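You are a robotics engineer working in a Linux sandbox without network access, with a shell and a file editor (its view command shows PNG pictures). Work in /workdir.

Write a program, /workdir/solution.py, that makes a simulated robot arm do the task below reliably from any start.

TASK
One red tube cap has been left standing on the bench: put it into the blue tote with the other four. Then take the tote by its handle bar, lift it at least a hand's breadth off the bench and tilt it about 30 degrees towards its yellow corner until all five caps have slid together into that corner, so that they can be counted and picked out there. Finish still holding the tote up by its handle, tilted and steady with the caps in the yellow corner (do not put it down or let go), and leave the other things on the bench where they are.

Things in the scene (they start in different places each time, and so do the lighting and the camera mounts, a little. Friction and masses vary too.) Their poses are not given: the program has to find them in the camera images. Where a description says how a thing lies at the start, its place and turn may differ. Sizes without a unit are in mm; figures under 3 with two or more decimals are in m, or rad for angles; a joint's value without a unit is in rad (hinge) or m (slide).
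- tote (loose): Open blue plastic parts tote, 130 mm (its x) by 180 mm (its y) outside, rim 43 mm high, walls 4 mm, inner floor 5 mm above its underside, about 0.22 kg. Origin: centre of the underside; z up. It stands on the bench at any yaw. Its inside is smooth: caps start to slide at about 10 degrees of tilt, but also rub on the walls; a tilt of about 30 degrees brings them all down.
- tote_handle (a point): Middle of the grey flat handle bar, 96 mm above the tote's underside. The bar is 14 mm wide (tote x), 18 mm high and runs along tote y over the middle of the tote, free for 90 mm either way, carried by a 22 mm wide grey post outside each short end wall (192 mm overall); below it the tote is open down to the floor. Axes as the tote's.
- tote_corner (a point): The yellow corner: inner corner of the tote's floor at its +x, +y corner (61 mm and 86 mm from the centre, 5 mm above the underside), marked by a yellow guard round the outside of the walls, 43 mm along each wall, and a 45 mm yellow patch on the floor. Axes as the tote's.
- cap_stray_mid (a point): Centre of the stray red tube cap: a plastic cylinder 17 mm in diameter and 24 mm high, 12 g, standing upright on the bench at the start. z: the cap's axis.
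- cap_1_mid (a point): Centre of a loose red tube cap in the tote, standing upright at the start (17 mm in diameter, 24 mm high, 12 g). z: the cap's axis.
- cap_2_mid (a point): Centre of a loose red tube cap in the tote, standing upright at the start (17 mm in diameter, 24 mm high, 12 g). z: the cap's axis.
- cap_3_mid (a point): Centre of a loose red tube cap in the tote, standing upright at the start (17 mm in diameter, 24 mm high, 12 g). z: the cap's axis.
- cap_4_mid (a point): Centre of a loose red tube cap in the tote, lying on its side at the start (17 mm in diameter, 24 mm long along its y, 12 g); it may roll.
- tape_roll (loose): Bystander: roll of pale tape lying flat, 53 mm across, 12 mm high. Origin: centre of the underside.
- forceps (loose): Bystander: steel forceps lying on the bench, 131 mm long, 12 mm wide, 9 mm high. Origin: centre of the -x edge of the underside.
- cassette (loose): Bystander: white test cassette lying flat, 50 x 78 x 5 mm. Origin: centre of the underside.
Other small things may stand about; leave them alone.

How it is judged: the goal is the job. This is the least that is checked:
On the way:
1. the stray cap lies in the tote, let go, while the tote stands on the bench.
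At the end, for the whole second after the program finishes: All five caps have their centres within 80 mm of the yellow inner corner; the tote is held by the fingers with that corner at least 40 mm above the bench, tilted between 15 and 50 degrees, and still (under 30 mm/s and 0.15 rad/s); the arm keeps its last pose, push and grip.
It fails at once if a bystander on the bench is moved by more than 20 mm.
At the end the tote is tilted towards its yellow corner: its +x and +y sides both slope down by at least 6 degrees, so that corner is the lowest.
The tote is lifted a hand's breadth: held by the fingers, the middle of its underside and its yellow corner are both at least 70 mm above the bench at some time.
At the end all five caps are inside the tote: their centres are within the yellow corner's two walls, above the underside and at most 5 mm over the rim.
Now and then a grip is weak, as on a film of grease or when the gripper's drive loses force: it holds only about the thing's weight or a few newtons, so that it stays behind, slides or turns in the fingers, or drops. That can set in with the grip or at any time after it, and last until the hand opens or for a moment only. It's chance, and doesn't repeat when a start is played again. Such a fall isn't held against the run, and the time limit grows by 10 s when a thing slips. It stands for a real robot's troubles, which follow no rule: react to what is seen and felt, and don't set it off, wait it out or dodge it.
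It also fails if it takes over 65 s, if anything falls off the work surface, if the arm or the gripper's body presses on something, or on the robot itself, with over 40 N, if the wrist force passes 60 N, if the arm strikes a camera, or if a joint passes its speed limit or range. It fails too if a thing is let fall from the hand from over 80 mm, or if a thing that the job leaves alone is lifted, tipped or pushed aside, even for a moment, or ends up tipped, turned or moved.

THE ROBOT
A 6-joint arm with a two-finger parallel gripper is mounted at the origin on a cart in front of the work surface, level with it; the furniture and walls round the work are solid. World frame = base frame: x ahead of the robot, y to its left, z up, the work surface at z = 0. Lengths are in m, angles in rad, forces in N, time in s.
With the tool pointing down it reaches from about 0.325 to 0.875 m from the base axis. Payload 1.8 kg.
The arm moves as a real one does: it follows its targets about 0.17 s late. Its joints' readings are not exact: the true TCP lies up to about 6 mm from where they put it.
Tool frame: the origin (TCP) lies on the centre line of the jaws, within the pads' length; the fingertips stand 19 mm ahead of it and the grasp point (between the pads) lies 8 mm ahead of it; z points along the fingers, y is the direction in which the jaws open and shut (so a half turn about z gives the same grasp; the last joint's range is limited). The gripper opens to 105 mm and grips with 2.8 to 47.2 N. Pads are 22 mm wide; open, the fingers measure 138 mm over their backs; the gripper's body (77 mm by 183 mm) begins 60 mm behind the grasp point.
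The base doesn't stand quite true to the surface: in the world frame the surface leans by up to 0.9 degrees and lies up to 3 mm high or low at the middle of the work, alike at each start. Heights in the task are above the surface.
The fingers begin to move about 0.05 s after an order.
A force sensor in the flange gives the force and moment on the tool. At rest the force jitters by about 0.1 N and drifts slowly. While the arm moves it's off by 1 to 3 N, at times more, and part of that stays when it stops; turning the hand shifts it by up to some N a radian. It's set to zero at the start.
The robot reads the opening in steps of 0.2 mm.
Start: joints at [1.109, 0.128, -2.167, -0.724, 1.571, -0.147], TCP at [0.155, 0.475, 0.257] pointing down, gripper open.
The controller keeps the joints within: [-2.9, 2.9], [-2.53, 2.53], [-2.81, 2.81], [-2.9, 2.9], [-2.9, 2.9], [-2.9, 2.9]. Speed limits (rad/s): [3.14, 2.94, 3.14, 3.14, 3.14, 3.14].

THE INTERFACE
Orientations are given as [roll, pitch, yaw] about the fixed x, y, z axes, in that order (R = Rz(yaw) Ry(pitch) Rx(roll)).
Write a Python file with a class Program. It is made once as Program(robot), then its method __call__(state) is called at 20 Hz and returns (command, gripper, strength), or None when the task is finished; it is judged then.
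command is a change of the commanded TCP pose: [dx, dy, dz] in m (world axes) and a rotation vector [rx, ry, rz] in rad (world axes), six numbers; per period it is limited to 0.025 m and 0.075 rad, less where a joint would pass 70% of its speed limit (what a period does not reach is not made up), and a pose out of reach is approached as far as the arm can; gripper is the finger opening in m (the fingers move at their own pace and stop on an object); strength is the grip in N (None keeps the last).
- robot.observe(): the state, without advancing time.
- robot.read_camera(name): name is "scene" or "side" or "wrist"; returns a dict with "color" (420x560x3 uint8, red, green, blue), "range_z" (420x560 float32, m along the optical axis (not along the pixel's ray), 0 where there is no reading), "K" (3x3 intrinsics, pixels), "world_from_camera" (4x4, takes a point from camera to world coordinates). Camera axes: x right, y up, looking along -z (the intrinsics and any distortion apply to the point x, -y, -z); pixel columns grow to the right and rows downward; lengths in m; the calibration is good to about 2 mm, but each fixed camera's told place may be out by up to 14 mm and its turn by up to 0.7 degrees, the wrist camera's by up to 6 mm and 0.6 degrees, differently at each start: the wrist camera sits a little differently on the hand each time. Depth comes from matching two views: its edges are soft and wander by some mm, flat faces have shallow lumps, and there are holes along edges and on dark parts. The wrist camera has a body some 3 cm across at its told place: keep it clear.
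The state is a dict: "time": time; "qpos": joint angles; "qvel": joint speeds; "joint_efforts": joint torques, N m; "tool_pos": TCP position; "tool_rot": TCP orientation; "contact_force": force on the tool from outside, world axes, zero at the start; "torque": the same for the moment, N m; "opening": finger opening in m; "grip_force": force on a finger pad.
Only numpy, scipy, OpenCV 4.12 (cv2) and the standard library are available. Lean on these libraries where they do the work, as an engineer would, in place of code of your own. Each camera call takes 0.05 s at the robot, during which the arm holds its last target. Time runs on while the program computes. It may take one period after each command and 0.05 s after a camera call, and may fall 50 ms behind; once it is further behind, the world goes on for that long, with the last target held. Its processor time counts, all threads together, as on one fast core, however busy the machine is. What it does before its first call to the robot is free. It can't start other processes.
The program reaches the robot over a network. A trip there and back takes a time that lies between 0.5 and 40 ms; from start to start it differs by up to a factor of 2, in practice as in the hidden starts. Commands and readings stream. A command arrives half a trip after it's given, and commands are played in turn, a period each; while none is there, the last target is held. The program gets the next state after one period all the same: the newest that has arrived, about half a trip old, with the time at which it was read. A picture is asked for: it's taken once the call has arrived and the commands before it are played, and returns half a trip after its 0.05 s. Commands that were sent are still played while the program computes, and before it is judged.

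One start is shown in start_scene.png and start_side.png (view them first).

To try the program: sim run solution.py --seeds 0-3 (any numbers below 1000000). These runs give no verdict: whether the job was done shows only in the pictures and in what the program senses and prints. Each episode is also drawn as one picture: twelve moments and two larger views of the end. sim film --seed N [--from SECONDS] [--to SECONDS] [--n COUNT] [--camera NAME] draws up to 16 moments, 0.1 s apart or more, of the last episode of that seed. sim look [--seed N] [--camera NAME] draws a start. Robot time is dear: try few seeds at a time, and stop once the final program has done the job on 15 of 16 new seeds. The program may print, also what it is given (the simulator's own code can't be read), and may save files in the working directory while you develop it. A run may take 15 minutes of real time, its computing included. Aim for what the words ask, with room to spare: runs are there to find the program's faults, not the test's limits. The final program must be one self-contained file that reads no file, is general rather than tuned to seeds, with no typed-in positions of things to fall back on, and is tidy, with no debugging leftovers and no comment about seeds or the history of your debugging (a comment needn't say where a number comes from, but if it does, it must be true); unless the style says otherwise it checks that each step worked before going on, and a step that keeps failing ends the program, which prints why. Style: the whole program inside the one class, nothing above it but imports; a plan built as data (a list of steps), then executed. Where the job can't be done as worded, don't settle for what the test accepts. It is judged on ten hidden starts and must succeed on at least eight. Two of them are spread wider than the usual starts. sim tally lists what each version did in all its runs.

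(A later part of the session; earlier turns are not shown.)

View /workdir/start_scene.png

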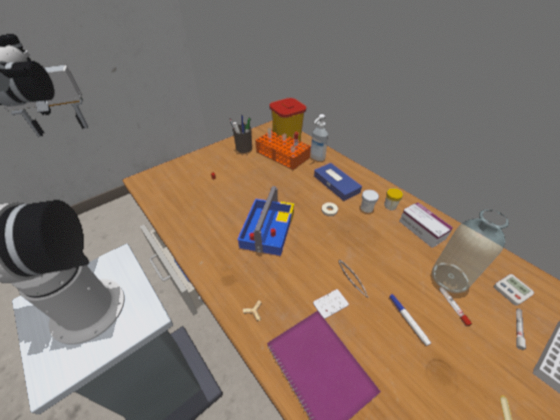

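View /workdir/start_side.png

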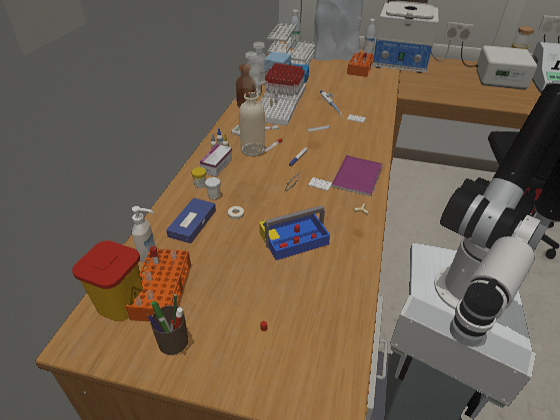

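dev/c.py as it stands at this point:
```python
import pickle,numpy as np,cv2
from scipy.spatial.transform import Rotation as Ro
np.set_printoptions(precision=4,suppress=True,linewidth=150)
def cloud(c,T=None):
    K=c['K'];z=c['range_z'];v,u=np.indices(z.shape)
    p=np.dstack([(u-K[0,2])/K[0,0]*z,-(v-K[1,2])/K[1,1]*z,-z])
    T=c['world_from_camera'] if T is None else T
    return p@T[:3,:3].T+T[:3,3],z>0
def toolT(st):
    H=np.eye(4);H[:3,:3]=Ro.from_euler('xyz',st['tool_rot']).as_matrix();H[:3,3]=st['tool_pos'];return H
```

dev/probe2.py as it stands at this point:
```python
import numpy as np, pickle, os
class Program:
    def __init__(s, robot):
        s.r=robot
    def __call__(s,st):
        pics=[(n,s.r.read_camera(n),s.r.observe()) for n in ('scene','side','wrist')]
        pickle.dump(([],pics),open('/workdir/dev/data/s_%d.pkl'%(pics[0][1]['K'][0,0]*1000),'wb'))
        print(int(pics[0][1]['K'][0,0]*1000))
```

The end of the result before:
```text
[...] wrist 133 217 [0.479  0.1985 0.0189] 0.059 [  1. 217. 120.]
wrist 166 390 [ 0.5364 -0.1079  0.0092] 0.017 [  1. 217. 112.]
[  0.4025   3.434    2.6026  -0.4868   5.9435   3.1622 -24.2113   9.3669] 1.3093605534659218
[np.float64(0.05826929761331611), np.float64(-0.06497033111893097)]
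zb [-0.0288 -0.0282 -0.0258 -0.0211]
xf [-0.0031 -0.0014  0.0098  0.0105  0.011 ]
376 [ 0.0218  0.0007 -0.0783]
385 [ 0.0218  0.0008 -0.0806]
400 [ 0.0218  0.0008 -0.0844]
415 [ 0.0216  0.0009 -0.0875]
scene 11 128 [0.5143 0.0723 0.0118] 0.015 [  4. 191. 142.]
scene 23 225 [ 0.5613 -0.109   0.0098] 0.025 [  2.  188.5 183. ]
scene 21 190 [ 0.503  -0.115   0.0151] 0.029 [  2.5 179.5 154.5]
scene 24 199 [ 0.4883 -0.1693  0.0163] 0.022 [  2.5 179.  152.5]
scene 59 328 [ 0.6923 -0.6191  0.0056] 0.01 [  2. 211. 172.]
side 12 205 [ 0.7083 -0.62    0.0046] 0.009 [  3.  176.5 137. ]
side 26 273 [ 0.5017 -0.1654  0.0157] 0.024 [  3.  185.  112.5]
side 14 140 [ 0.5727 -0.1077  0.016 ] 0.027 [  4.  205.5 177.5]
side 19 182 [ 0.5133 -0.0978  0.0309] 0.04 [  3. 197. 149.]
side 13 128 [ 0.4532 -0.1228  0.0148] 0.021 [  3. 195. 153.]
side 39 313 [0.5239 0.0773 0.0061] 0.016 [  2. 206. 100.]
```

```bash
cd /workdir; cat > solution.py <<'E'
from types import SimpleNamespace

import cv2
import numpy as np
from scipy.optimize import least_squares
from scipy.spatial.transform import Rotation


class Program:
    """Put the stray cap into the tote, then lift the tote and tilt it towards its yellow corner.

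    The fixed cameras tell roughly where things are; the wrist camera, calibrated on the
    fingers, tells exactly. Poses are 4x4 matrices, lengths are in m and angles in rad.
    Each step of the plan is a generator of commands that raises Failed if it did not work.
    """

    class Failed(Exception):
        """A step did not work; the message says why."""

    PERIOD = 0.05
    MAX_FAILURES = 4                    # of any one step

    # Arm: shoulder height, side offset, wrist link, wrist to TCP, usable shoulder-wrist span.
    SHOULDER, SIDE_OFFSET, WRIST_LINK, HAND_LENGTH = 0.277, 0.0731, 0.2038, 0.1972
    SPAN = (0.155, 0.69)
    LAST_JOINT_LIMIT = 2.83

    # Hand, in the tool frame.
    FULL_OPENING = 0.105
    FINGERTIP = 0.019
    FINGER_THICKNESS = 0.0165
    FINGER_FRONT = 0.0113               # x of the finger faces turned to the wrist camera
    PAD_BACK = -0.0255                  # z of the pads' rear ends
    CAMERA_AHEAD = 0.0745               # x of the wrist camera

    # Tote, in its own frame; the boxes (centre, half size) are mirrored in x and y.
    TOTE_BOXES = np.array([
        [[0, 0, 0.0025], [0.065, 0.090, 0.0025]],        # floor
        [[0.063, 0, 0.0215], [0.002, 0.090, 0.0215]],    # long wall
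        [[0, 0.088, 0.0215], [0.065, 0.002, 0.0215]],    # short wall
        [[0, 0.093, 0.0525], [0.011, 0.003, 0.0525]],    # post
        [[0, 0, 0.096], [0.007, 0.096, 0.009]]])         # handle bar
    CORNER = np.array([0.061, 0.086, 0.005])
    BAR_WIDTH = 0.014
    BAR_GRASP = np.array([0, -0.012, 0.093])    # the tilted load hangs below this point

    CAP_RADIUS, CAP_HEIGHT, CAP_COUNT = 0.0085, 0.024, 5
    CAP_OPENING, CAP_GRIP = 0.040, 15.0
    BAR_OPENING, BAR_GRIP = 0.050, 42.0

    TRAVEL_HEIGHT = 0.185
    TOTE_VIEW_HEIGHT = 0.22
    LIFT = 0.105                        # of the tote's lowest point
    TILT = np.radians(30)
    TILT_HEADING = np.radians(48)       # downhill direction, from the tote's x axis
    GATHERED = 0.076                    # all of every cap is this close to the corner

    def __init__(self, robot):
        self.robot = robot
        self.state = robot.observe()
        self.target = self.tool_pose()
        self.opening, self.strength = self.FULL_OPENING, self.CAP_GRIP
        self.mount_shift = np.zeros(3)  # correction of the wrist camera's place on the hand
        self.skyline = None             # points of all that stood on the bench at the start
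        self.nearby = None              # the same in finer detail, from the last wrist view
        self.around_tote = None
        self.tote = None                # pose of the tote standing on the bench
        self.strays = []                # rough places of caps that may be on the bench
        self.other_red = []             # places of red things that are to be left alone
        self.cap = None
        self.held = None                # how the tote sits in the hand, while it does
        self.failures = {}
        self.commands = self.execute(self.plan())

    def __call__(self, state):
        self.state = state
        return next(self.commands, None)

    # ------------------------------------------------------------------ plan

    def plan(self):
        """Steps as (name, action, what to do if it fails, step to go on from after that)."""
        return [
            ("survey", self.survey, self.pause, "survey"),
            ("measure tote", self.measure_tote, self.find_tote_again, "measure tote"),
            ("measure cap", self.measure_cap, self.find_strays_again, "measure cap"),
            ("pick cap", self.pick_cap, self.back_off, "count caps"),
            ("place cap", self.place_cap, self.back_off, "count caps"),
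            ("count caps", self.count_caps, self.find_strays_again, "measure cap"),
            ("grip handle", self.grip_handle, self.set_tote_down, "count caps"),
            ("lift tote", self.lift_tote, self.set_tote_down, "count caps"),
            ("tilt tote", self.tilt_tote, self.set_tote_down, "count caps"),
            ("gather caps", self.gather_caps, self.set_tote_down, "count caps"),
            ("check hold", self.check_hold, self.set_tote_down, "count caps"),
        ]

    def execute(self, plan):
        names = [step[0] for step in plan]
        index = 0
        while index < len(plan):
            name, action, recovery, resume = plan[index]
            try:
                yield from action()
                self.say(f"{name}: done")
                index += 1
                continue
            except self.Failed as why:
                self.say(f"{name}: {why}")
            self.failures[name] = self.failures.get(name, 0) + 1
            try:
                yield from recovery()
            except self.Failed as why:
                self.say(f"recovery from '{name}': {why}")
            if self.failures[name] >= self.MAX_FAILURES:
                self.say(f"giving up: '{name}' failed {self.failures[name]} times")
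                return
            index = names.index(resume)

    def say(self, text):
        print(f"{self.state['time']:5.1f} s  {text}")

    # ------------------------------------------------------------------ steps

    def survey(self):
        """Find the tote and the stray cap roughly, and calibrate the wrist camera."""
        views = self.fixed_views()
        self.tote = self.best_tote(views)
        self.strays = self.stray_caps(views)
        if not self.strays:
            raise self.Failed("no red cap seen on the bench")
        points = np.vstack([self.obstacles(view, 0.03) for view in views])
        off_arm = self.distance_to_segment(points, np.zeros(3), self.target[:3, 3]) > 0.16
        self.skyline = points[off_arm & (points[:, 2] < 0.35)]
        self.calibrate_wrist_camera()
        yield from self.pause(0.05)

    def measure_tote(self):
        view = yield from self.look_into_tote()
        self.say(f"{self.caps_in_tote(view)} caps in the tote")

    def measure_cap(self):
        """Look straight down on the most likely stray cap until it is seen to keep still."""
        if not self.strays:
            if self.cap is not None:
                return
            raise self.Failed("no red cap seen on the bench")
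        rough = self.strays.pop(0)
        earlier = None
        for _ in range(5):
            yield from self.look_down_on(rough)
            view = self.wrist_view()
            caps = [cap for cap in self.red_things(view)
                    if self.is_stray(cap) and 0.013 < cap.width < 0.024 and cap.length < 0.033]
            cap = min(caps, key=lambda c: np.linalg.norm(c.centre - rough), default=None)
            if cap is None or np.linalg.norm(cap.centre - rough) > 0.12:
                raise self.Failed("what was taken for a cap is not one, or is gone")
            overhead = np.linalg.norm(cap.centre[:2] - view.eye[:2]) < 0.045
            still = earlier is not None and np.linalg.norm(cap.centre - earlier) < 0.002
            if overhead and (still or not cap.lying):
                break
            rough = earlier = cap.centre
            yield from self.pause(0.3)
        else:
            raise self.Failed("the cap keeps rolling")
        if self.cap is None:
            self.other_red = [p for p in self.strays if np.linalg.norm(p - cap.centre) > 0.06]
        self.cap = cap
        points = self.obstacles(view, 0.005)
        self.nearby = points[np.linalg.norm(points[:, :2] - cap.centre[:2], axis=1) > 0.019]
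        self.cap.measured = True

    def pick_cap(self):
        cap = self.cap
        if not cap.measured:
            raise self.Failed("there is no cap to pick up")
        cap.measured = False
        grasp = self.clearest(self.cap_grasps(cap), self.nearby, self.CAP_OPENING, "the cap")
        self.opening = self.CAP_OPENING
        yield from self.travel(grasp)
        yield from self.descend(grasp)
        yield from self.grip(0.0, self.CAP_GRIP)
        self.feel_cap()
        cap.below_tcp = grasp[2, 3] - cap.bench
        yield from self.move(self.at_height(grasp, self.TRAVEL_HEIGHT), watch=self.feel_cap)

    def place_cap(self):
        release_opening = self.state["opening"] + 0.012
        release = self.clearest(self.cap_releases(), self.around_tote, release_opening, "the tote")
        yield from self.travel(release, watch=self.feel_cap)
        yield from self.descend(release, watch=self.feel_cap)
        yield from self.grip(release_opening, self.CAP_GRIP)
        yield from self.move(self.at_height(release, self.TRAVEL_HEIGHT))

    def count_caps(self):
        """Check that all five caps are in the tote, looking round the handle bar if need be."""
        for aside in (0.0, 0.04, -0.04):
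            view = yield from self.look_into_tote(aside)
            count = self.caps_in_tote(view)
            if count >= self.CAP_COUNT:
                return
            if self.stray_caps([view] + self.fixed_views()):
                break
        raise self.Failed(f"only {count} caps seen in the tote")

    def grip_handle(self):
        grasp = self.bar_pose(self.BAR_GRASP)
        self.opening = self.BAR_OPENING
        yield from self.travel(grasp)
        yield from self.descend(grasp)
        yield from self.grip(0.0, self.BAR_GRIP)
        self.feel_bar()
        view = self.view("wrist", in_tool_frame=True)
        in_hand = self.fit_tote(view, np.linalg.inv(self.tool_pose()) @ self.tote)
        if in_hand is None:
            raise self.Failed("the tote is not seen under the hand")
        self.tote = self.target @ in_hand
        plain = cv2.erode((view.blue | view.yellow).astype(np.uint8), np.ones((9, 9))) > 0
        pixels = plain & view.solid
        self.held = SimpleNamespace(pose=in_hand, pixels=pixels, depth=view.depth[pixels],
                                    checked=self.state["time"])

    def lift_tote(self):
        """Lift straight up, then carry the tote to where there is room to tilt it."""
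        lifted = self.at_height(self.target, self.target[2, 3] + self.LIFT)
        yield from self.move(lifted, speed=0.08, watch=self.watch_tote)
        yield from self.settle(watch=self.watch_tote)
        self.see_tote_held()

    def tilt_tote(self):
        yield from self.tip_towards(self.TILT_HEADING)

    def gather_caps(self):
        """Rock the tote across any caps that hang back along a wall, until all are down."""
        for _ in range(3):
            straggler = yield from self.wait_for_caps()
            if straggler is None:
                return
            behind = self.CORNER - straggler
            self.say(f"a cap hangs back {np.linalg.norm(behind) * 1000:.0f} mm from the corner")
            yield from self.tip_towards(np.radians(-12 if behind[0] > behind[1] else 102))
            yield from self.tip_towards(self.TILT_HEADING)
        if (yield from self.wait_for_caps()) is not None:
            raise self.Failed("the caps do not gather in the corner")

    def check_hold(self):
        """Check that the tote is steady, up and tilted, and that no cap has jumped out."""
        if self.stray_caps(self.fixed_views()):
            raise self.Failed("a cap lies on the bench")
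        yield from self.pause(0.2, watch=self.feel_bar)
        view = self.see_tote_held()
        in_hand = self.fit_tote(view, self.held.pose)
        if in_hand is None:
            raise self.Failed("the tote is not seen under the hand")
        tote = self.tool_pose() @ in_hand
        tilt = np.degrees(np.arccos(tote[2, 2]))
        slopes = np.degrees(np.arcsin(-tote[2, :2]))
        height = self.apply(tote, self.CORNER)[2] - self.tote[2, 3]
        self.say(f"tilt {tilt:.0f} deg (x {slopes[0]:.0f}, y {slopes[1]:.0f}), "
                 f"corner {height * 1000:.0f} mm up")
        if abs(tilt - np.degrees(self.TILT)) > 7 or slopes.min() < 12 or height < 0.08:
            raise self.Failed("the tote is not held as it should be")

    # ------------------------------------------------------------------ recoveries

    def find_tote_again(self):
        self.tote = self.best_tote(self.fixed_views())
        yield from self.pause(0.05)

    def find_strays_again(self):
        self.strays = self.stray_caps([self.wrist_view()] + self.fixed_views())
        yield from self.pause(0.05)

    def back_off(self):
        """Let go and rise straight up."""
        yield from self.grip(max(self.opening, self.state["opening"] + 0.016), self.CAP_GRIP)
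        if self.target[2, 3] < self.TRAVEL_HEIGHT:
            yield from self.move(self.at_height(self.target, self.TRAVEL_HEIGHT))

    def set_tote_down(self):
        """Stand the tote where it stood, allowing for how it has slid or turned, and let go."""
        if self.held is not None and self.state["opening"] > self.BAR_WIDTH / 2:
            try:
                yield from self.lower_tote()
            except self.Failed as why:
                self.say(f"setting the tote down: {why}")
        self.held = None
        yield from self.grip(self.BAR_OPENING, self.BAR_GRIP)
        if self.target[2, 3] < self.TRAVEL_HEIGHT:
            yield from self.move(self.at_height(self.target, self.TRAVEL_HEIGHT))

    def lower_tote(self):
        def feel_bar_present():
            if self.state["opening"] < self.BAR_WIDTH / 2:
                raise self.Failed("it has left the fingers")

        def hand_pose_for(height):
            in_hand = self.fit_tote(self.view("wrist", in_tool_frame=True), self.held.pose)
            if in_hand is not None:
                self.held.pose = in_hand
            return self.at_height(self.tote, self.tote[2, 3] + height) @ np.linalg.inv(self.held.pose)

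        above = hand_pose_for(0.03)
        if self.target[2, 3] > above[2, 3]:
            over = self.at_height(above, self.target[2, 3] - 0.04)
            if np.linalg.norm(above[:2, 3] - self.target[:2, 3]) > 0.06:
                yield from self.move(over, speed=0.15, turn_rate=0.7, watch=feel_bar_present)
            yield from self.move(above, speed=0.15, turn_rate=0.7, watch=feel_bar_present)
            yield from self.pause(0.15, watch=feel_bar_present)
        yield from self.move(hand_pose_for(0.0), speed=0.05, watch=feel_bar_present, guarded=True)
        yield from self.pause(0.25)

    # ------------------------------------------------------------------ parts of steps

    def look_down_on(self, point):
        """Bring the wrist camera over a point, turning the hand as little as possible."""
        yaw = self.yaw_and_lean(self.target)[0]
        for turn in sorted(np.arange(-np.pi, np.pi, 0.2), key=abs):
            heading = np.array([np.cos(yaw + turn), np.sin(yaw + turn), 0])
            pose = self.hand_pose(point - (self.CAMERA_AHEAD - 0.015) * heading, yaw + turn)
            pose = self.at_height(pose, self.TRAVEL_HEIGHT)
            if self.reachable(pose):
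                self.opening = self.FULL_OPENING
                yield from self.travel(pose)
                yield from self.settle()
                return
        raise self.Failed("the cap is out of reach")

    def look_into_tote(self, aside=0.0):
        """Measure the tote's pose from above its handle, and return the view."""
        for _ in range(3):
            self.opening = self.FULL_OPENING
            yield from self.travel(self.bar_pose([aside, self.BAR_GRASP[1], self.TOTE_VIEW_HEIGHT]))
            yield from self.settle()
            view = self.wrist_view()
            expected = self.tote
            self.tote = self.best_tote([view] if self.find_tote(view) else self.fixed_views())
            if self.tote is view.tote and np.linalg.norm(self.tote[:3, 3] - expected[:3, 3]) < 0.05:
                self.around_tote = self.obstacles(view, 0.005)
                self.around_tote = self.around_tote[~self.on_tote(self.around_tote)]
                caps = [thing.centre for thing in self.red_things(view) if self.in_tote(thing)]
                self.around_tote = np.vstack([self.around_tote] + [self.cap_rim(c) for c in caps])
                return view
        raise self.Failed("the wrist camera does not get a good view of the tote")

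    def cap_rim(self, centre):
        """Points round the top of the space that a cap in the tote may take up."""
        angles = np.linspace(0, 2 * np.pi, 12, endpoint=False)
        ring = 0.012 * np.c_[np.cos(angles), np.sin(angles), np.zeros(12)]
        return np.vstack([ring, np.zeros(3)]) + centre + [0, 0, self.CAP_HEIGHT / 2]

    def cap_grasps(self, cap):
        """Grasps on the cap, those that need the least leaning and turning first."""
        now = self.last_joint(self.target)
        if cap.lying:
            yaws, tip_height = cap.yaw + np.arange(4) * np.pi / 2, 0.004
        else:
            yaws, tip_height = np.arange(24) * np.pi / 12, 0.009
        costed = []
        for index, yaw in enumerate(yaws):
            for lean in (0, 0.35, -0.35):
                pose = self.hand_pose(np.zeros(3), yaw)
                pose[:3, :3] = pose[:3, :3] @ Rotation.from_euler("y", lean).as_matrix()
                tip = np.r_[cap.centre[:2], cap.bench + tip_height + 0.011 * np.sin(abs(lean))]
                tip[:2] += pose[:2, 2] * (cap.centre[2] - tip[2] + 0.003)
                pose[:3, 3] = tip - self.FINGERTIP * pose[:3, 2]
                endwise = cap.lying and index % 2
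                costed.append((abs(self.last_joint(pose) - now) + 20 * abs(lean) + 5 * endwise, pose))
        return [pose for _, pose in sorted(costed, key=lambda item: item[0])]

    def cap_releases(self):
        """Hand poses that bring the cap close over the tote's floor, beside the handle.

        The hand's body would meet the bar if it came straight down, so it leans outwards;
        failing that it stays upright, with its body above the bar.
        """
        now = self.last_joint(self.target)
        costed = []
        for lean, gap in ((0.35, 0.007), (0.0, 0.030)):
            for side in (1, -1):
                for yaw in (0, np.pi):
                    for y in np.arange(-0.048, 0.049, 0.012):
                        local = self.hand_pose(np.zeros(3), yaw, [0, side * lean, 0])
                        cap_bottom = np.array([side * 0.031, y, self.CORNER[2] + gap])
                        local[:3, 3] = cap_bottom - self.cap.below_tcp * local[:3, 2]
                        pose = self.tote @ local
                        turning = abs(self.last_joint(pose) - now)
                        costed.append((turning + 300 * gap + 10 * abs(y) - 0.5 * side, pose))
        return [pose for _, pose in sorted(costed, key=lambda item: item[0])]

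    def bar_pose(self, point):
        """Hand at a point of the tote's frame, jaws across the bar, camera at the yellow end
        if the last joint allows."""
        for yaw in (np.pi / 2, -np.pi / 2):
            pose = self.tote @ self.hand_pose(point, yaw)
            grasp = self.tote @ self.hand_pose(self.BAR_GRASP, yaw)
            if self.reachable(grasp) and abs(self.last_joint(pose)) < self.LAST_JOINT_LIMIT:
                return pose
        raise self.Failed("the handle is out of reach")

    def tip_towards(self, heading):
        """Tilt the held tote downhill towards a heading of its own frame, keeping it up."""
        yield from self.move(self.tilted_pose(heading), speed=0.08, turn_rate=0.3,
                             watch=self.watch_tote)
        yield from self.settle(watch=self.watch_tote)

    def tilted_pose(self, heading):
        """The nearest hand pose for that tilt that the arm reaches and that touches nothing."""
        downhill = np.array([np.cos(heading), np.sin(heading), 0])
        tilt = Rotation.from_rotvec(self.TILT * np.cross([0, 0, 1], downhill)).as_matrix()
        underside = np.array([[x, y, 0] for x in (-0.065, 0.065) for y in (-0.09, 0.09)])
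        outside = self.skyline[~self.on_tote(self.skyline, margin=0.045)]
        outside = np.vstack([outside, self.around_tote])
        tall = outside[outside[:, 2] > self.tote[2, 3] + self.LIFT - 0.035]
        grid = np.arange(-0.15, 0.151, 0.03)
        options = [(x, y, turn) for x in grid for y in grid for turn in (0, 0.25, -0.25, 0.5, -0.5)]
        for x, y, turn in sorted(options, key=lambda o: np.hypot(o[0], o[1]) + 0.1 * abs(o[2])):
            tote = np.eye(4)
            tote[:3, :3] = Rotation.from_euler("z", turn).as_matrix() @ self.tote[:3, :3] @ tilt
            tote[:2, 3] = (self.apply(self.tote, self.BAR_GRASP) + [x, y, 0]
                           - tote[:3, :3] @ self.BAR_GRASP)[:2]
            tote[2, 3] = self.tote[2, 3] + self.LIFT - self.apply(tote, underside)[:, 2].min()
            pose = tote @ np.linalg.inv(self.held.pose)
            halfway = self.interpolate(self.target, pose, [0.5])[0]
            if not (self.reachable(pose, margin=0.03) and self.reachable(halfway)):
                continue
            local = self.apply(np.linalg.inv(tote), tall)
            room = self.box_distance(local, np.array([[[0, 0, 0.05], [0.068, 0.096, 0.055]]]))
            if room.min(initial=1) > 0.03 and self.clearance(pose, tall, self.BAR_WIDTH) > 0.03:
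                return pose
        raise self.Failed("there is no room to tilt the tote")

    def wait_for_caps(self):
        """Wait until the caps stop sliding; return the place of one outside the corner, if any."""
        earlier = np.inf
        for _ in range(8):
            view = self.see_tote_held()
            caps = self.apply(np.linalg.inv(self.held.pose), view.points[view.red & view.solid])
            caps = caps[(np.abs(caps - [0, 0, 0.02]) < [0.066, 0.091, 0.03]).all(axis=1)]
            if len(caps) < 50:
                raise self.Failed("no caps are seen in the tote")
            distances = np.linalg.norm(caps - self.CORNER, axis=1)
            farthest = np.argsort(distances)[-15]
            if abs(distances[farthest] - earlier) < 0.0015:
                break
            earlier = distances[farthest]
            yield from self.pause(0.2, watch=self.feel_bar)
        self.say(f"the caps reach {distances[farthest] * 1000:.0f} mm from the corner")
        return caps[farthest] if distances[farthest] > self.GATHERED else None

    # ------------------------------------------------------------------ watching the grip

    def feel_cap(self):
        if not 0.006 < self.state["opening"] < 0.031:
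            raise self.Failed("the cap is not between the fingers")

    def feel_bar(self):
        if abs(self.state["opening"] - self.BAR_WIDTH) > 0.004:
            raise self.Failed("the bar is not square between the fingers")
        if self.state["grip_force"] < 0.3 * self.BAR_GRIP:
            raise self.Failed("the grip has lost its force")

    def watch_tote(self):
        self.feel_bar()
        if self.state["time"] - self.held.checked > 0.4:
            self.see_tote_held()

    def see_tote_held(self):
        """Check that the tote looks from the hand as it did when it was gripped."""
        view = self.view("wrist", in_tool_frame=True)
        self.held.checked = self.state["time"]
        depth = view.depth[self.held.pixels]
        change = np.abs(depth - self.held.depth)[depth > 0]
        if not len(change) or np.mean(change > 0.004) > 0.4:
            raise self.Failed("the tote has slipped in the fingers")
        return view

    # ------------------------------------------------------------------ motion

    def pause(self, seconds=0.3, watch=None):
        for _ in range(round(seconds / self.PERIOD)):
            yield np.zeros(6), self.opening, self.strength
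            if watch:
                watch()

    def grip(self, opening, strength):
        """Move the fingers and wait for them to stop."""
        self.opening, self.strength = opening, strength
        readings = []
        while len(readings) < 6 or (np.ptp(readings[-4:]) > 0.0003 and len(readings) < 40):
            yield from self.pause(self.PERIOD)
            readings.append(self.state["opening"])

    def move(self, goal, speed=0.22, turn_rate=0.9, watch=None, guarded=False):
        """Move smoothly to a pose; if guarded, stop and fail on meeting resistance."""
        (yaw0, lean0), (yaw1, lean1) = self.yaw_and_lean(self.target), self.yaw_and_lean(goal)
        distance = np.linalg.norm(goal[:3, 3] - self.target[:3, 3])
        angle = np.hypot(yaw1 - yaw0, np.linalg.norm(lean1 - lean0))
        seconds = max(distance / speed, angle / turn_rate, 1.8 * np.sqrt(distance))
        share = np.linspace(0, 1, int(np.ceil(seconds / self.PERIOD)) + 1)[1:]
        force_before = self.state["contact_force"]
        for pose in self.interpolate(self.target, goal, share ** 2 * (3 - 2 * share)):
            yield self.command(pose)
            if guarded and np.linalg.norm(self.state["contact_force"] - force_before) > 10:
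                for back in self.interpolate(self.target, self.tool_pose(), [0.5, 1.0]):
                    yield self.command(back)
                raise self.Failed("the hand met resistance")
            if watch:
                watch()

    def command(self, pose):
        change = self.difference(self.target, pose)
        self.target = pose
        return change, self.opening, self.strength

    def settle(self, watch=None):
        """Wait for the arm to stop, and make up for any part of the way it has not gone."""
        for _ in range(3):
            yield from self.pause(0.2, watch)
            for _ in range(20):
                if np.abs(self.state["qvel"]).max() < 0.02:
                    break
                yield from self.pause(self.PERIOD, watch)
            error = self.difference(self.tool_pose(), self.target)
            if np.linalg.norm(error[:3]) < 0.002 and np.linalg.norm(error[3:]) < 0.01:
                return
            for _ in range(5):
                yield error / 5, self.opening, self.strength
        raise self.Failed("the arm does not get to its target")

    def travel(self, goal, watch=None):
        """Go to a point over the goal, high enough to pass over all that is on the way."""
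        near = self.distance_to_segment(self.skyline, self.target[:3, 3], goal[:3, 3]) < 0.11
        height = max(self.TRAVEL_HEIGHT, self.skyline[near, 2].max(initial=0) + 0.04)
        if self.target[2, 3] < height - 0.015:
            yield from self.move(self.at_height(self.target, height), watch=watch)
        yield from self.move(self.at_height(goal, max(height, goal[2, 3])), watch=watch)

    def descend(self, goal, watch=None):
        """Come straight down to the goal, the last stretch slowly."""
        yield from self.pause(0.1, watch)
        yield from self.move(self.at_height(goal, goal[2, 3] + 0.03), speed=0.14, watch=watch,
                             guarded=True)
        yield from self.settle(watch)
        yield from self.move(goal, speed=0.05, watch=watch, guarded=True)
        yield from self.pause(0.25, watch)

    # ------------------------------------------------------------------ geometry

    @staticmethod
    def apply(pose, points):
        return points @ pose[:3, :3].T + pose[:3, 3]

    @staticmethod
    def make_pose(position, rotation):
        pose = np.eye(4)
        pose[:3, :3], pose[:3, 3] = rotation.as_matrix(), position
        return pose

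    @staticmethod
    def at_height(pose, height):
        pose = pose.copy()
        pose[2, 3] = height
        return pose

    @staticmethod
    def difference(start, end):
        turn = Rotation.from_matrix(end[:3, :3] @ start[:3, :3].T)
        return np.r_[end[:3, 3] - start[:3, 3], turn.as_rotvec()]

    @staticmethod
    def distance_to_segment(points, start, end):
        """Distances as seen from above."""
        offsets, along = points[:, :2] - start[:2], end[:2] - start[:2]
        share = np.clip(offsets @ along / (along @ along + 1e-9), 0, 1)
        return np.linalg.norm(offsets - share[:, None] * along, axis=1)

    @staticmethod
    def box_distance(points, boxes):
        """Signed distance of each point from the nearest of some boxes (centre, half size)."""
        out = np.abs(points[:, None] - boxes[:, 0]) - boxes[:, 1]
        return (np.linalg.norm(np.maximum(out, 0), axis=2) + np.minimum(out.max(axis=2), 0)).min(axis=1)

    def tool_pose(self):
        return self.make_pose(self.state["tool_pos"], Rotation.from_euler("xyz", self.state["tool_rot"]))

    def hand_pose(self, position, yaw, lean=(0, 0, 0)):
        """Pointing down, turned by the yaw, then leant by a horizontal rotation vector."""
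        return self.make_pose(position, Rotation.from_rotvec(lean) * Rotation.from_euler("xz", [np.pi, yaw]))

    def yaw_and_lean(self, pose):
        """The reverse of hand_pose, with the yaw unwrapped to suit the last joint's range."""
        axis = np.cross([0, 0, -1], pose[:3, 2])
        sine = np.linalg.norm(axis)
        lean = axis * np.arctan2(sine, -pose[2, 2]) / max(sine, 1e-9)
        x_axis = Rotation.from_rotvec(-lean).apply(pose[:3, 0])
        yaw = np.arctan2(x_axis[1], x_axis[0])
        base, _, last = self.arm_posture(pose)
        return yaw + 2 * np.pi * round((base - last - yaw) / (2 * np.pi)), lean

    def interpolate(self, start, end, shares):
        """Poses between two others, on a path that curves round the base."""
        def coordinates(pose):
            x, y, z = pose[:3, 3]
            yaw, lean = self.yaw_and_lean(pose)
            return np.r_[np.hypot(x, y), np.arctan2(y, x), z, yaw, lean]

        first, last = coordinates(start), coordinates(end)
        between = [first + share * (last - first) for share in shares]
        return [self.hand_pose([r * np.cos(bearing), r * np.sin(bearing), z], yaw, lean)
                for r, bearing, z, yaw, *lean in between]

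    def arm_posture(self, pose):
        """First joint's angle, shoulder-to-wrist vector in the arm's plane, last joint's angle."""
        wrist = pose[:3, 3] - self.HAND_LENGTH * pose[:3, 2]
        radius = max(np.hypot(wrist[0], wrist[1]), self.SIDE_OFFSET)
        base = np.arctan2(wrist[1], wrist[0]) - np.arcsin(self.SIDE_OFFSET / radius)
        outwards = np.array([np.cos(base), np.sin(base), 0])
        link = np.cross(pose[:3, 2], [-outwards[1], outwards[0], 0])
        link /= np.linalg.norm(link)
        joint = wrist - self.WRIST_LINK * link
        last = np.arctan2(-link @ pose[:3, 1], link @ pose[:3, 0])
        return base, np.array([joint @ outwards, joint[2] - self.SHOULDER]), last

    def last_joint(self, pose):
        return self.arm_posture(pose)[2]

    def reachable(self, pose, margin=0.0):
        _, span, last = self.arm_posture(pose)
        return (self.SPAN[0] + margin < np.linalg.norm(span) < self.SPAN[1] - margin
                and span[0] > 0.1 + margin and abs(last) < self.LAST_JOINT_LIMIT)

    def clearance(self, pose, points, opening):
        """Least distance of the hand from the points, on its way down to a pose."""
        finger_y = (opening + self.FINGER_THICKNESS) / 2
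        boxes = np.array([
            [[0, finger_y, -0.0165], [0.0115, self.FINGER_THICKNESS / 2, 0.0355]],
            [[0, -finger_y, -0.0165], [0.0115, self.FINGER_THICKNESS / 2, 0.0355]],
            [[0, 0, -0.125], [0.0385, 0.0915, 0.073]],                # body
            [[self.CAMERA_AHEAD, 0, -0.135], [0.022, 0.022, 0.022]],  # camera
            [[0, 0, 0.012], [0.0085, opening / 2, 0.007]]])           # between the fingertips
        points = points[np.linalg.norm(points[:, :2] - pose[:2, 3], axis=1) < 0.2]
        lowered = np.vstack([points[points[:, 2] > drop] - [0, 0, drop] for drop in (0, 0.04, 0.08)])
        return self.box_distance(self.apply(np.linalg.inv(pose), lowered), boxes).min(initial=1)

    def clearest(self, poses, points, opening, what):
        """The first reachable pose with ample room for the hand, or else the roomiest."""
        best, most = None, 0.002
        for pose in poses:
            if self.reachable(pose) and self.reachable(self.at_height(pose, self.TRAVEL_HEIGHT)):
                room = self.clearance(pose, points, opening)
                if room > 0.010:
                    return pose
                if room > most + 0.001:
                    best, most = pose, room
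        if best is None:
            raise self.Failed(f"there is no room for the hand at {what}")
        return best

    # ------------------------------------------------------------------ vision

    def view(self, name, in_tool_frame=False):
        """A picture as points and colour masks, in the world's frame or the tool's."""
        picture = self.robot.read_camera(name)
        camera, depth, k = picture["world_from_camera"].copy(), picture["range_z"], picture["K"]
        if name == "wrist":
            self.state = self.robot.observe()
            camera = self.mount.copy()
            camera[:3, 3] += self.mount_shift
            if not in_tool_frame:
                camera = self.tool_pose() @ camera
        rows, columns = np.indices(depth.shape, dtype=np.float32)
        rays = np.dstack([(columns - k[0, 2]) / k[0, 0], (k[1, 2] - rows) / k[1, 1], -np.ones_like(rows)])
        rays = cv2.transform(rays.astype(np.float32), camera[:3, :3])
        hue, saturation, value = cv2.split(cv2.cvtColor(picture["color"], cv2.COLOR_RGB2HSV))
        vivid = (saturation > 140) & (value > 35)
        spread = (cv2.dilate(depth, None) - cv2.erode(np.where(depth > 0, depth, np.float32(9)), None))
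        return SimpleNamespace(
            eye=camera[:3, 3], rays=rays, depth=depth, focal=k[0, 0], tote=None,
            points=rays * depth[..., None] + camera[:3, 3].astype(np.float32),
            solid=(depth > 0) & (spread < 0.04 * depth),
            red=vivid & ((hue < 6) | (hue > 171)),
            yellow=vivid & (hue > 21) & (hue < 35),
            blue=vivid & (hue > 102) & (hue < 122),
            grey=(saturation < 60) & (value > 25),
            wood=(hue > 8) & (hue < 21) & (saturation > 80) & (saturation < 200))

    def fixed_views(self):
        return [self.with_bench(self.view(name)) for name in ("side", "scene")]

    def wrist_view(self):
        """The wrist camera's view of the bench, without the hand."""
        view = self.view("wrist")
        tool = self.tool_pose()
        ahead = (view.points - tool[:3, 3].astype(np.float32)) @ tool[:3, 2].astype(np.float32)
        hand = (view.depth > 0) & (ahead < self.FINGERTIP + 0.015)
        view.solid &= cv2.dilate(hand.astype(np.uint8), np.ones((13, 13))) == 0
        return self.with_bench(view)

    def with_bench(self, view):
        """Fit the bench's plane, and add each pixel's height above it to the view."""
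        x, y, z = view.points.transpose(2, 0, 1)
        view.solid &= (x > 0.1) & (x * x + y * y < 1.0) & (z > -0.05)
        points = view.points[view.wood & view.solid & (z < 0.04)][::20].astype(float)
        if len(points) < 100:
            raise self.Failed("the bench is not seen")
        design = np.c_[points[:, :2], np.ones(len(points))]
        keep = np.ones(len(points), bool)
        for _ in range(3):
            view.plane = np.linalg.lstsq(design[keep], points[keep, 2], rcond=None)[0]
            errors = np.abs(design @ view.plane - points[:, 2])
            keep = errors <= 3 * np.median(errors)
        a, b, c = view.plane.astype(np.float32)
        view.height = z - (a * x + b * y + c)
        return view

    def calibrate_wrist_camera(self):
        """Find where the camera really sits from where it sees the open fingers."""
        told = self.robot.read_camera("wrist")["world_from_camera"]
        self.mount = np.linalg.inv(self.tool_pose()) @ told
        view = self.view("wrist", in_tool_frame=True)
        points = view.points[(view.depth > 0) & (view.depth < 0.2)]
        half = self.state["opening"] / 2
        shift = np.zeros(3)
        for _ in range(3):
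            x, y, z = (points + shift).T
            out = np.abs(y) - half
            inner_faces = (z > -0.046) & (z < -0.034) & (out > -0.002) & (out < 0.018)
            front_faces = (z > -0.018) & (z < 0.010) & (out > 0.003) & (out < 0.012)
            pad_ends = (z > -0.040) & (z < -0.013) & (out > 0.002) & (out < 0.0055)
            left, right = inner_faces & (y > 0), inner_faces & (y < 0)
            if min(left.sum(), right.sum(), front_faces.sum(), pad_ends.sum()) < 30:
                raise self.Failed("the wrist camera does not see the fingers")
            shift += [self.FINGER_FRONT - np.percentile(x[front_faces], 75),
                      -(np.median(y[left]) + np.median(y[right])) / 2,
                      self.PAD_BACK - np.percentile(z[pad_ends], 25)]
        if np.linalg.norm(shift) > 0.013:
            raise self.Failed("the fingers are not where the wrist camera should see them")
        self.mount_shift = shift

    def obstacles(self, view, lowest):
        """Points that stand above the bench, thinned to one for each 5 mm cube."""
        points = view.points[view.solid & (view.height > lowest)].astype(float)
        cells = np.floor(points / 0.005).astype(np.int64) @ [1 << 24, 1 << 12, 1]
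        return points[np.unique(cells, return_index=True)[1]]

    def tote_distance(self, local):
        return self.box_distance(np.c_[np.abs(local[:, :2]), local[:, 2]], self.TOTE_BOXES)

    def on_tote(self, points, margin=0.008):
        local = self.apply(np.linalg.inv(self.tote), points)
        return (np.abs(local[:, 0]) < 0.068 + margin) & (np.abs(local[:, 1]) < 0.096 + margin)

    def best_tote(self, views):
        for view in views:
            if view.tote is not None or self.find_tote(view):
                return view.tote
        raise self.Failed("no tote is seen standing on the bench")

    def find_tote(self, view):
        """Look for a blue patch with a bar above it and a yellow corner; set view.tote."""
        low = view.solid & (view.height > -0.01) & (view.height < 0.06)
        body = view.points[low & (view.blue | view.yellow)][:, :2]
        yellow = view.points[low & view.yellow][:, :2]
        raised = view.points[view.solid & view.grey & (np.abs(view.height - 0.095) < 0.02)][:, :2]
        cells = ((body + 1) / 0.005).astype(int)
        grid = np.zeros((401, 401), np.uint8)
        grid[cells[:, 0], cells[:, 1]] = 1
        _, labels, stats, _ = cv2.connectedComponentsWithStats(cv2.dilate(grid, np.ones((4, 4))))
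        for label in 1 + np.argsort(-stats[1:, cv2.CC_STAT_AREA])[:4]:
            patch = body[labels[cells[:, 0], cells[:, 1]] == label]
            if len(patch) < 100:
                continue
            middle = np.array(cv2.minAreaRect(patch)[0])
            bar = raised[np.linalg.norm(raised - middle, axis=1) < 0.115]
            marks = yellow[np.linalg.norm(yellow - middle, axis=1) < 0.135]
            if len(bar) < 20 or len(marks) < 5:
                continue
            line = cv2.fitLine(bar, cv2.DIST_L1, 0, 0.001, 0.001).ravel()
            along = line[:2] * np.sign((np.median(marks, axis=0) - middle) @ line[:2])
            centre = line[2:] + along * ((middle - line[2:]) @ along)
            guess = self.make_pose(np.r_[centre, view.plane @ np.r_[centre, 1]],
                                   Rotation.from_euler("z", np.arctan2(-along[0], along[1])))
            pose = self.fit_tote(view, guess, standing=True)
            if pose is None:
                continue
            mark = self.apply(np.linalg.inv(pose), np.r_[np.median(marks, axis=0), 0.02])
            if np.linalg.norm(mark[:2] - self.CORNER[:2]) < 0.05:
                view.tote = pose
                return True
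        return False

    def fit_tote(self, view, guess, standing=False):
        """Fit the tote's shape to the view, from a guess; None if it does not fit."""
        groups = []
        for mask, count in ((view.blue | view.yellow, 450), (view.grey, 150)):
            local = self.apply(np.linalg.inv(guess), view.points[mask & view.solid][::2])
            if mask is view.grey:
                local = local[(np.abs(local - [0, 0, 0.09]) < [0.02, 0.11, 0.025]).all(axis=1)]
            else:
                local = local[(np.abs(local) < [0.11, 0.14, 0.09]).all(axis=1)]
            groups.append(local[np.linspace(0, len(local) - 1, min(count, len(local))).astype(int)])
        if len(groups[0]) < 50:
            return None
        local = np.vstack(groups)
        free = [0, 1, 5] if standing else list(range(6))

        def correction(values):
            full = np.zeros(6)
            full[free] = values
            return self.make_pose(full[:3], Rotation.from_rotvec(10 * full[3:]))

        def distances(values):
            pose = correction(values)
            return self.tote_distance((local - pose[:3, 3]) @ pose[:3, :3])

        fit = least_squares(distances, np.zeros(len(free)), loss="soft_l1", f_scale=0.002,
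                            max_nfev=20, ftol=1e-3)
        tolerance = 0.003 + 0.006 * np.linalg.norm(guess[:3, 3] - view.eye)
        return guess @ correction(fit.x) if np.mean(np.abs(fit.fun) < tolerance) > 0.7 else None

    def red_things(self, view):
        """Small red things at bench level, measured by their outlines."""
        count, labels, stats, _ = cv2.connectedComponentsWithStats(view.red.astype(np.uint8))
        things = []
        for label in np.flatnonzero(stats[1:, cv2.CC_STAT_AREA] >= 5) + 1:
            left, top, width, height, pixels = stats[label]
            pad = max(4, int(np.sqrt(pixels) / 2))
            window = np.s_[max(top - pad, 0):top + height + pad, max(left - pad, 0):left + width + pad]
            blob, solid = labels[window] == label, view.solid[window]
            heights = view.height[window]
            if (blob & solid).sum() < 0.3 * pixels or not -0.004 < np.median(heights[blob & solid]) < 0.04:
                continue
            rays = view.rays[window][blob].astype(float)
            normal = np.r_[-view.plane[:2], 1]
            scale = (view.plane[2] + self.CAP_HEIGHT / 2 - normal @ view.eye) / (rays @ normal)
            outline = view.eye + rays * scale[:, None]
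            centre = outline.mean(axis=0)
            pixel = scale.mean() / view.focal
            _, sides, angle = cv2.minAreaRect(outline[:, :2].astype(np.float32))
            around = heights[solid & ~blob]
            things.append(SimpleNamespace(
                centre=centre, bench=centre[2] - self.CAP_HEIGHT / 2, area=pixels * pixel ** 2,
                width=min(sides) + pixel / 2, length=max(sides) + pixel / 2,
                yaw=np.radians(angle + 90 * (sides[1] > sides[0])),
                lying=pixels * pixel ** 2 > 340e-6,
                surroundings=np.percentile(around, 40) if len(around) else 1))
        return things

    def in_tote(self, thing):
        local = self.apply(np.linalg.inv(self.tote), thing.centre)
        return abs(local[0]) < 0.065 and abs(local[1]) < 0.09

    def caps_in_tote(self, view):
        """Count the caps; a patch longer than one cap is several that touch."""
        return sum(1 if thing.length < 0.033 else max(2, round(thing.area / 270e-6))
                   for thing in self.red_things(view) if self.in_tote(thing) and thing.area > 40e-6)

    def is_stray(self, thing, view_tote=None):
        """Whether a red thing could be a cap that lies free on the bench, within reach."""
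        tote = self.tote if view_tote is None else view_tote
        local = self.apply(np.linalg.inv(tote), thing.centre)
        return (70e-6 < thing.area < 650e-6 and thing.surroundings < 0.012
                and (self.held is not None or abs(local[0]) > 0.068 or abs(local[1]) > 0.093)
                and 0.3 < np.linalg.norm(thing.centre[:2]) < 0.88
                and all(np.linalg.norm(thing.centre - p) > 0.04 for p in self.other_red))

    def stray_caps(self, views):
        """Rough places of stray caps, those seen in most views and most like a cap first."""
        groups = []
        for view in views:
            if view.tote is None and self.held is None:
                self.find_tote(view)
            for thing in self.red_things(view):
                if self.is_stray(thing, view.tote):
                    same = [g for g in groups if np.linalg.norm(g[0].centre - thing.centre) < 0.05]
                    if same:
                        same[0].append(thing)
                    else:
                        groups.append([thing])
        groups.sort(key=lambda g: (-len(g), min(abs(np.log(t.area / 300e-6)) for t in g)))
        return [np.mean([thing.centre for thing in group], axis=0) for group in groups]
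E
cat > dev/mk.py <<'E'
# builds a logging copy of the solution: dev/dbg.py
import sys
src=open('/workdir/solution.py').read().replace('class Program:','class Base:')
extra=open(sys.argv[1]).read() if len(sys.argv)>1 else ''
open('/workdir/dev/dbg.py','w').write(src+'''
import pickle,os,zlib
class Rec:
    def __init__(s,r): s.r=r; s.pics=[]
    def observe(s): return s.r.observe()
    def read_camera(s,n):
        c=s.r.read_camera(n); s.pics.append((n,c,s.r.observe())); return c
class Program(Base):
    def __init__(s,robot):
        s.log=[]; super().__init__(Rec(robot))
    def inject(s,st,out): return out
    def __call__(s,st):
        s.log.append(st)
        try: out=super().__call__(st)
        except Exception:
            import traceback; print(traceback.format_exc()); out=None
        if out is None:
            f='/workdir/dev/data/r%d.pkl'%(zlib.crc32(s.robot.pics[0][1]['world_from_camera'].tobytes())%100000)
            print('shift',(s.mount_shift*1e3).round(1),'tote',None if s.tote is None else (s.tote[:3,3].round(3),round(np.degrees(np.arctan2(s.tote[1,0],s.tote[0,0])))),f)
            pickle.dump((s.log,s.robot.pics),open(f,'wb'))
            return None
        return s.inject(st,out)
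'''+extra)
E
cat > dev/off.py <<'E'
import sys,time; sys.path.insert(0,'/workdir')
from c import *
from solution import Program
class Fake:
    def __init__(s,pics): s.pics=pics; s.cur={}; s.st=pics[0][2]; [s.cur.setdefault(n,c) for n,c,_ in pics]
    def observe(s): return s.st
    def read_camera(s,n): return s.cur[n]
def load(f):
    log,pics=pickle.load(open(f'/workdir/dev/data/{f}.pkl','rb')); r=Fake(pics); p=Program(r); return log,pics,r,p
def ty(T): return T[:3,3],round(np.degrees(np.arctan2(T[1,0],T[0,0])),1)
if __name__=='__main__':
  for f in sys.argv[1:]:
    log,pics,r,p=load(f); t=time.time(); list(p.survey()); print(f,'survey',time.time()-t,ty(p.tote),p.strays,p.mount_shift,len(p.skyline))
    for v in p.fixed_views(): print(p.find_tote(v) and ty(v.tote))
    for n,c,st in pics[3:]:
        if n!='wrist' or st['opening']<.09: continue
        r.cur[n]=c;r.st=st;t=time.time();v=p.wrist_view();t1=time.time();ok=p.find_tote(v);t2=time.time();R=p.red_things(v)
        print(round(st['time'],1),ok and ty(v.tote),v.plane,np.array([t1-t,t2-t1,time.time()-t2]),p.last_joint(p.tool_pose())-st['qpos'][5])
        for x in R: print('    ',x.centre,round(x.area*1e6),round(x.width*1e3,1),round(x.length*1e3,1),round(x.surroundings*1e3,1))
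E
python3 dev/off.py p0 s_287452
```

```text
p0 survey 0.38815784454345703 (array([ 0.5008,  0.2382, -0.0129]), np.float64(-95.3)) [array([ 0.5454, -0.0974,  0.0033])] [0.0052 0.0011 0.0004] 11465
(array([ 0.5008,  0.2382, -0.0129]), np.float64(-95.3))
(array([ 0.4771,  0.2361, -0.0025]), np.float64(-96.6))
2.8 (array([ 0.4838,  0.2309, -0.0084]), np.float64(-95.7)) [-0.0144 -0.0073  0.0004] [0.0354 0.0606 0.0047] -6.429573251587328e-08
     [0.5347 0.2596 0.0028] 386 16.4 24.4 5.0
     [0.4915 0.2575 0.0034] 217 15.5 16.0 5.2
     [0.4286 0.2653 0.0043] 219 15.7 16.1 5.6
     [0.4823 0.2008 0.004 ] 238 16.0 18.4 5.7
     [ 0.5396 -0.1081  0.0054] 397 15.9 33.5 -0.2
5.6 (array([ 0.4849,  0.2299, -0.0083]), np.float64(-95.9)) [-0.0152 -0.0079  0.0009] [0.033  0.0907 0.0048] -6.678332287179956e-08
     [0.5342 0.2545 0.0027] 169 7.9 23.2 5.8
     [0.4915 0.2555 0.0034] 224 15.5 17.6 5.4
     [0.4816 0.2037 0.0039] 331 15.4 24.0 5.1
     [0.4302 0.2624 0.0042] 207 13.7 21.7 5.2
     [ 0.54   -0.1086  0.0055] 291 15.4 22.3 0.1
8.3 (array([ 0.4837,  0.2293, -0.0084]), np.float64(-95.5)) [-0.0187 -0.0104  0.003 ] [0.0327 0.054  0.0029] 5.0881405810887514e-08
     [ 0.538 -0.109  0.006] 437 16.4 29.3 -0.1
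     [0.4785 0.2022 0.0039] 295 15.8 24.7 5.0
11.1 (array([ 0.4838,  0.2294, -0.0084]), np.float64(-95.9)) [-0.018  -0.0102  0.0026] [0.0302 0.0955 0.0038] -1.2594370876223282e-05
     [0.5325 0.2538 0.0024] 139 6.3 24.0 6.7
     [0.4898 0.2549 0.0031] 194 14.0 20.3 5.0
     [0.4796 0.2028 0.0038] 317 15.8 26.1 4.8
     [0.4288 0.2621 0.0041] 168 11.9 22.2 6.1
s_287452 survey 0.22026658058166504 (array([ 0.519 , -0.1462, -0.0016]), np.float64(-81.2)) [array([0.5206, 0.0789, 0.0065])] [0.0009 0.0034 0.0028] 9709
(array([ 0.519 , -0.1462, -0.0016]), np.float64(-81.2))
(array([ 0.512 , -0.1418, -0.0071]), np.float64(-85.2))
```

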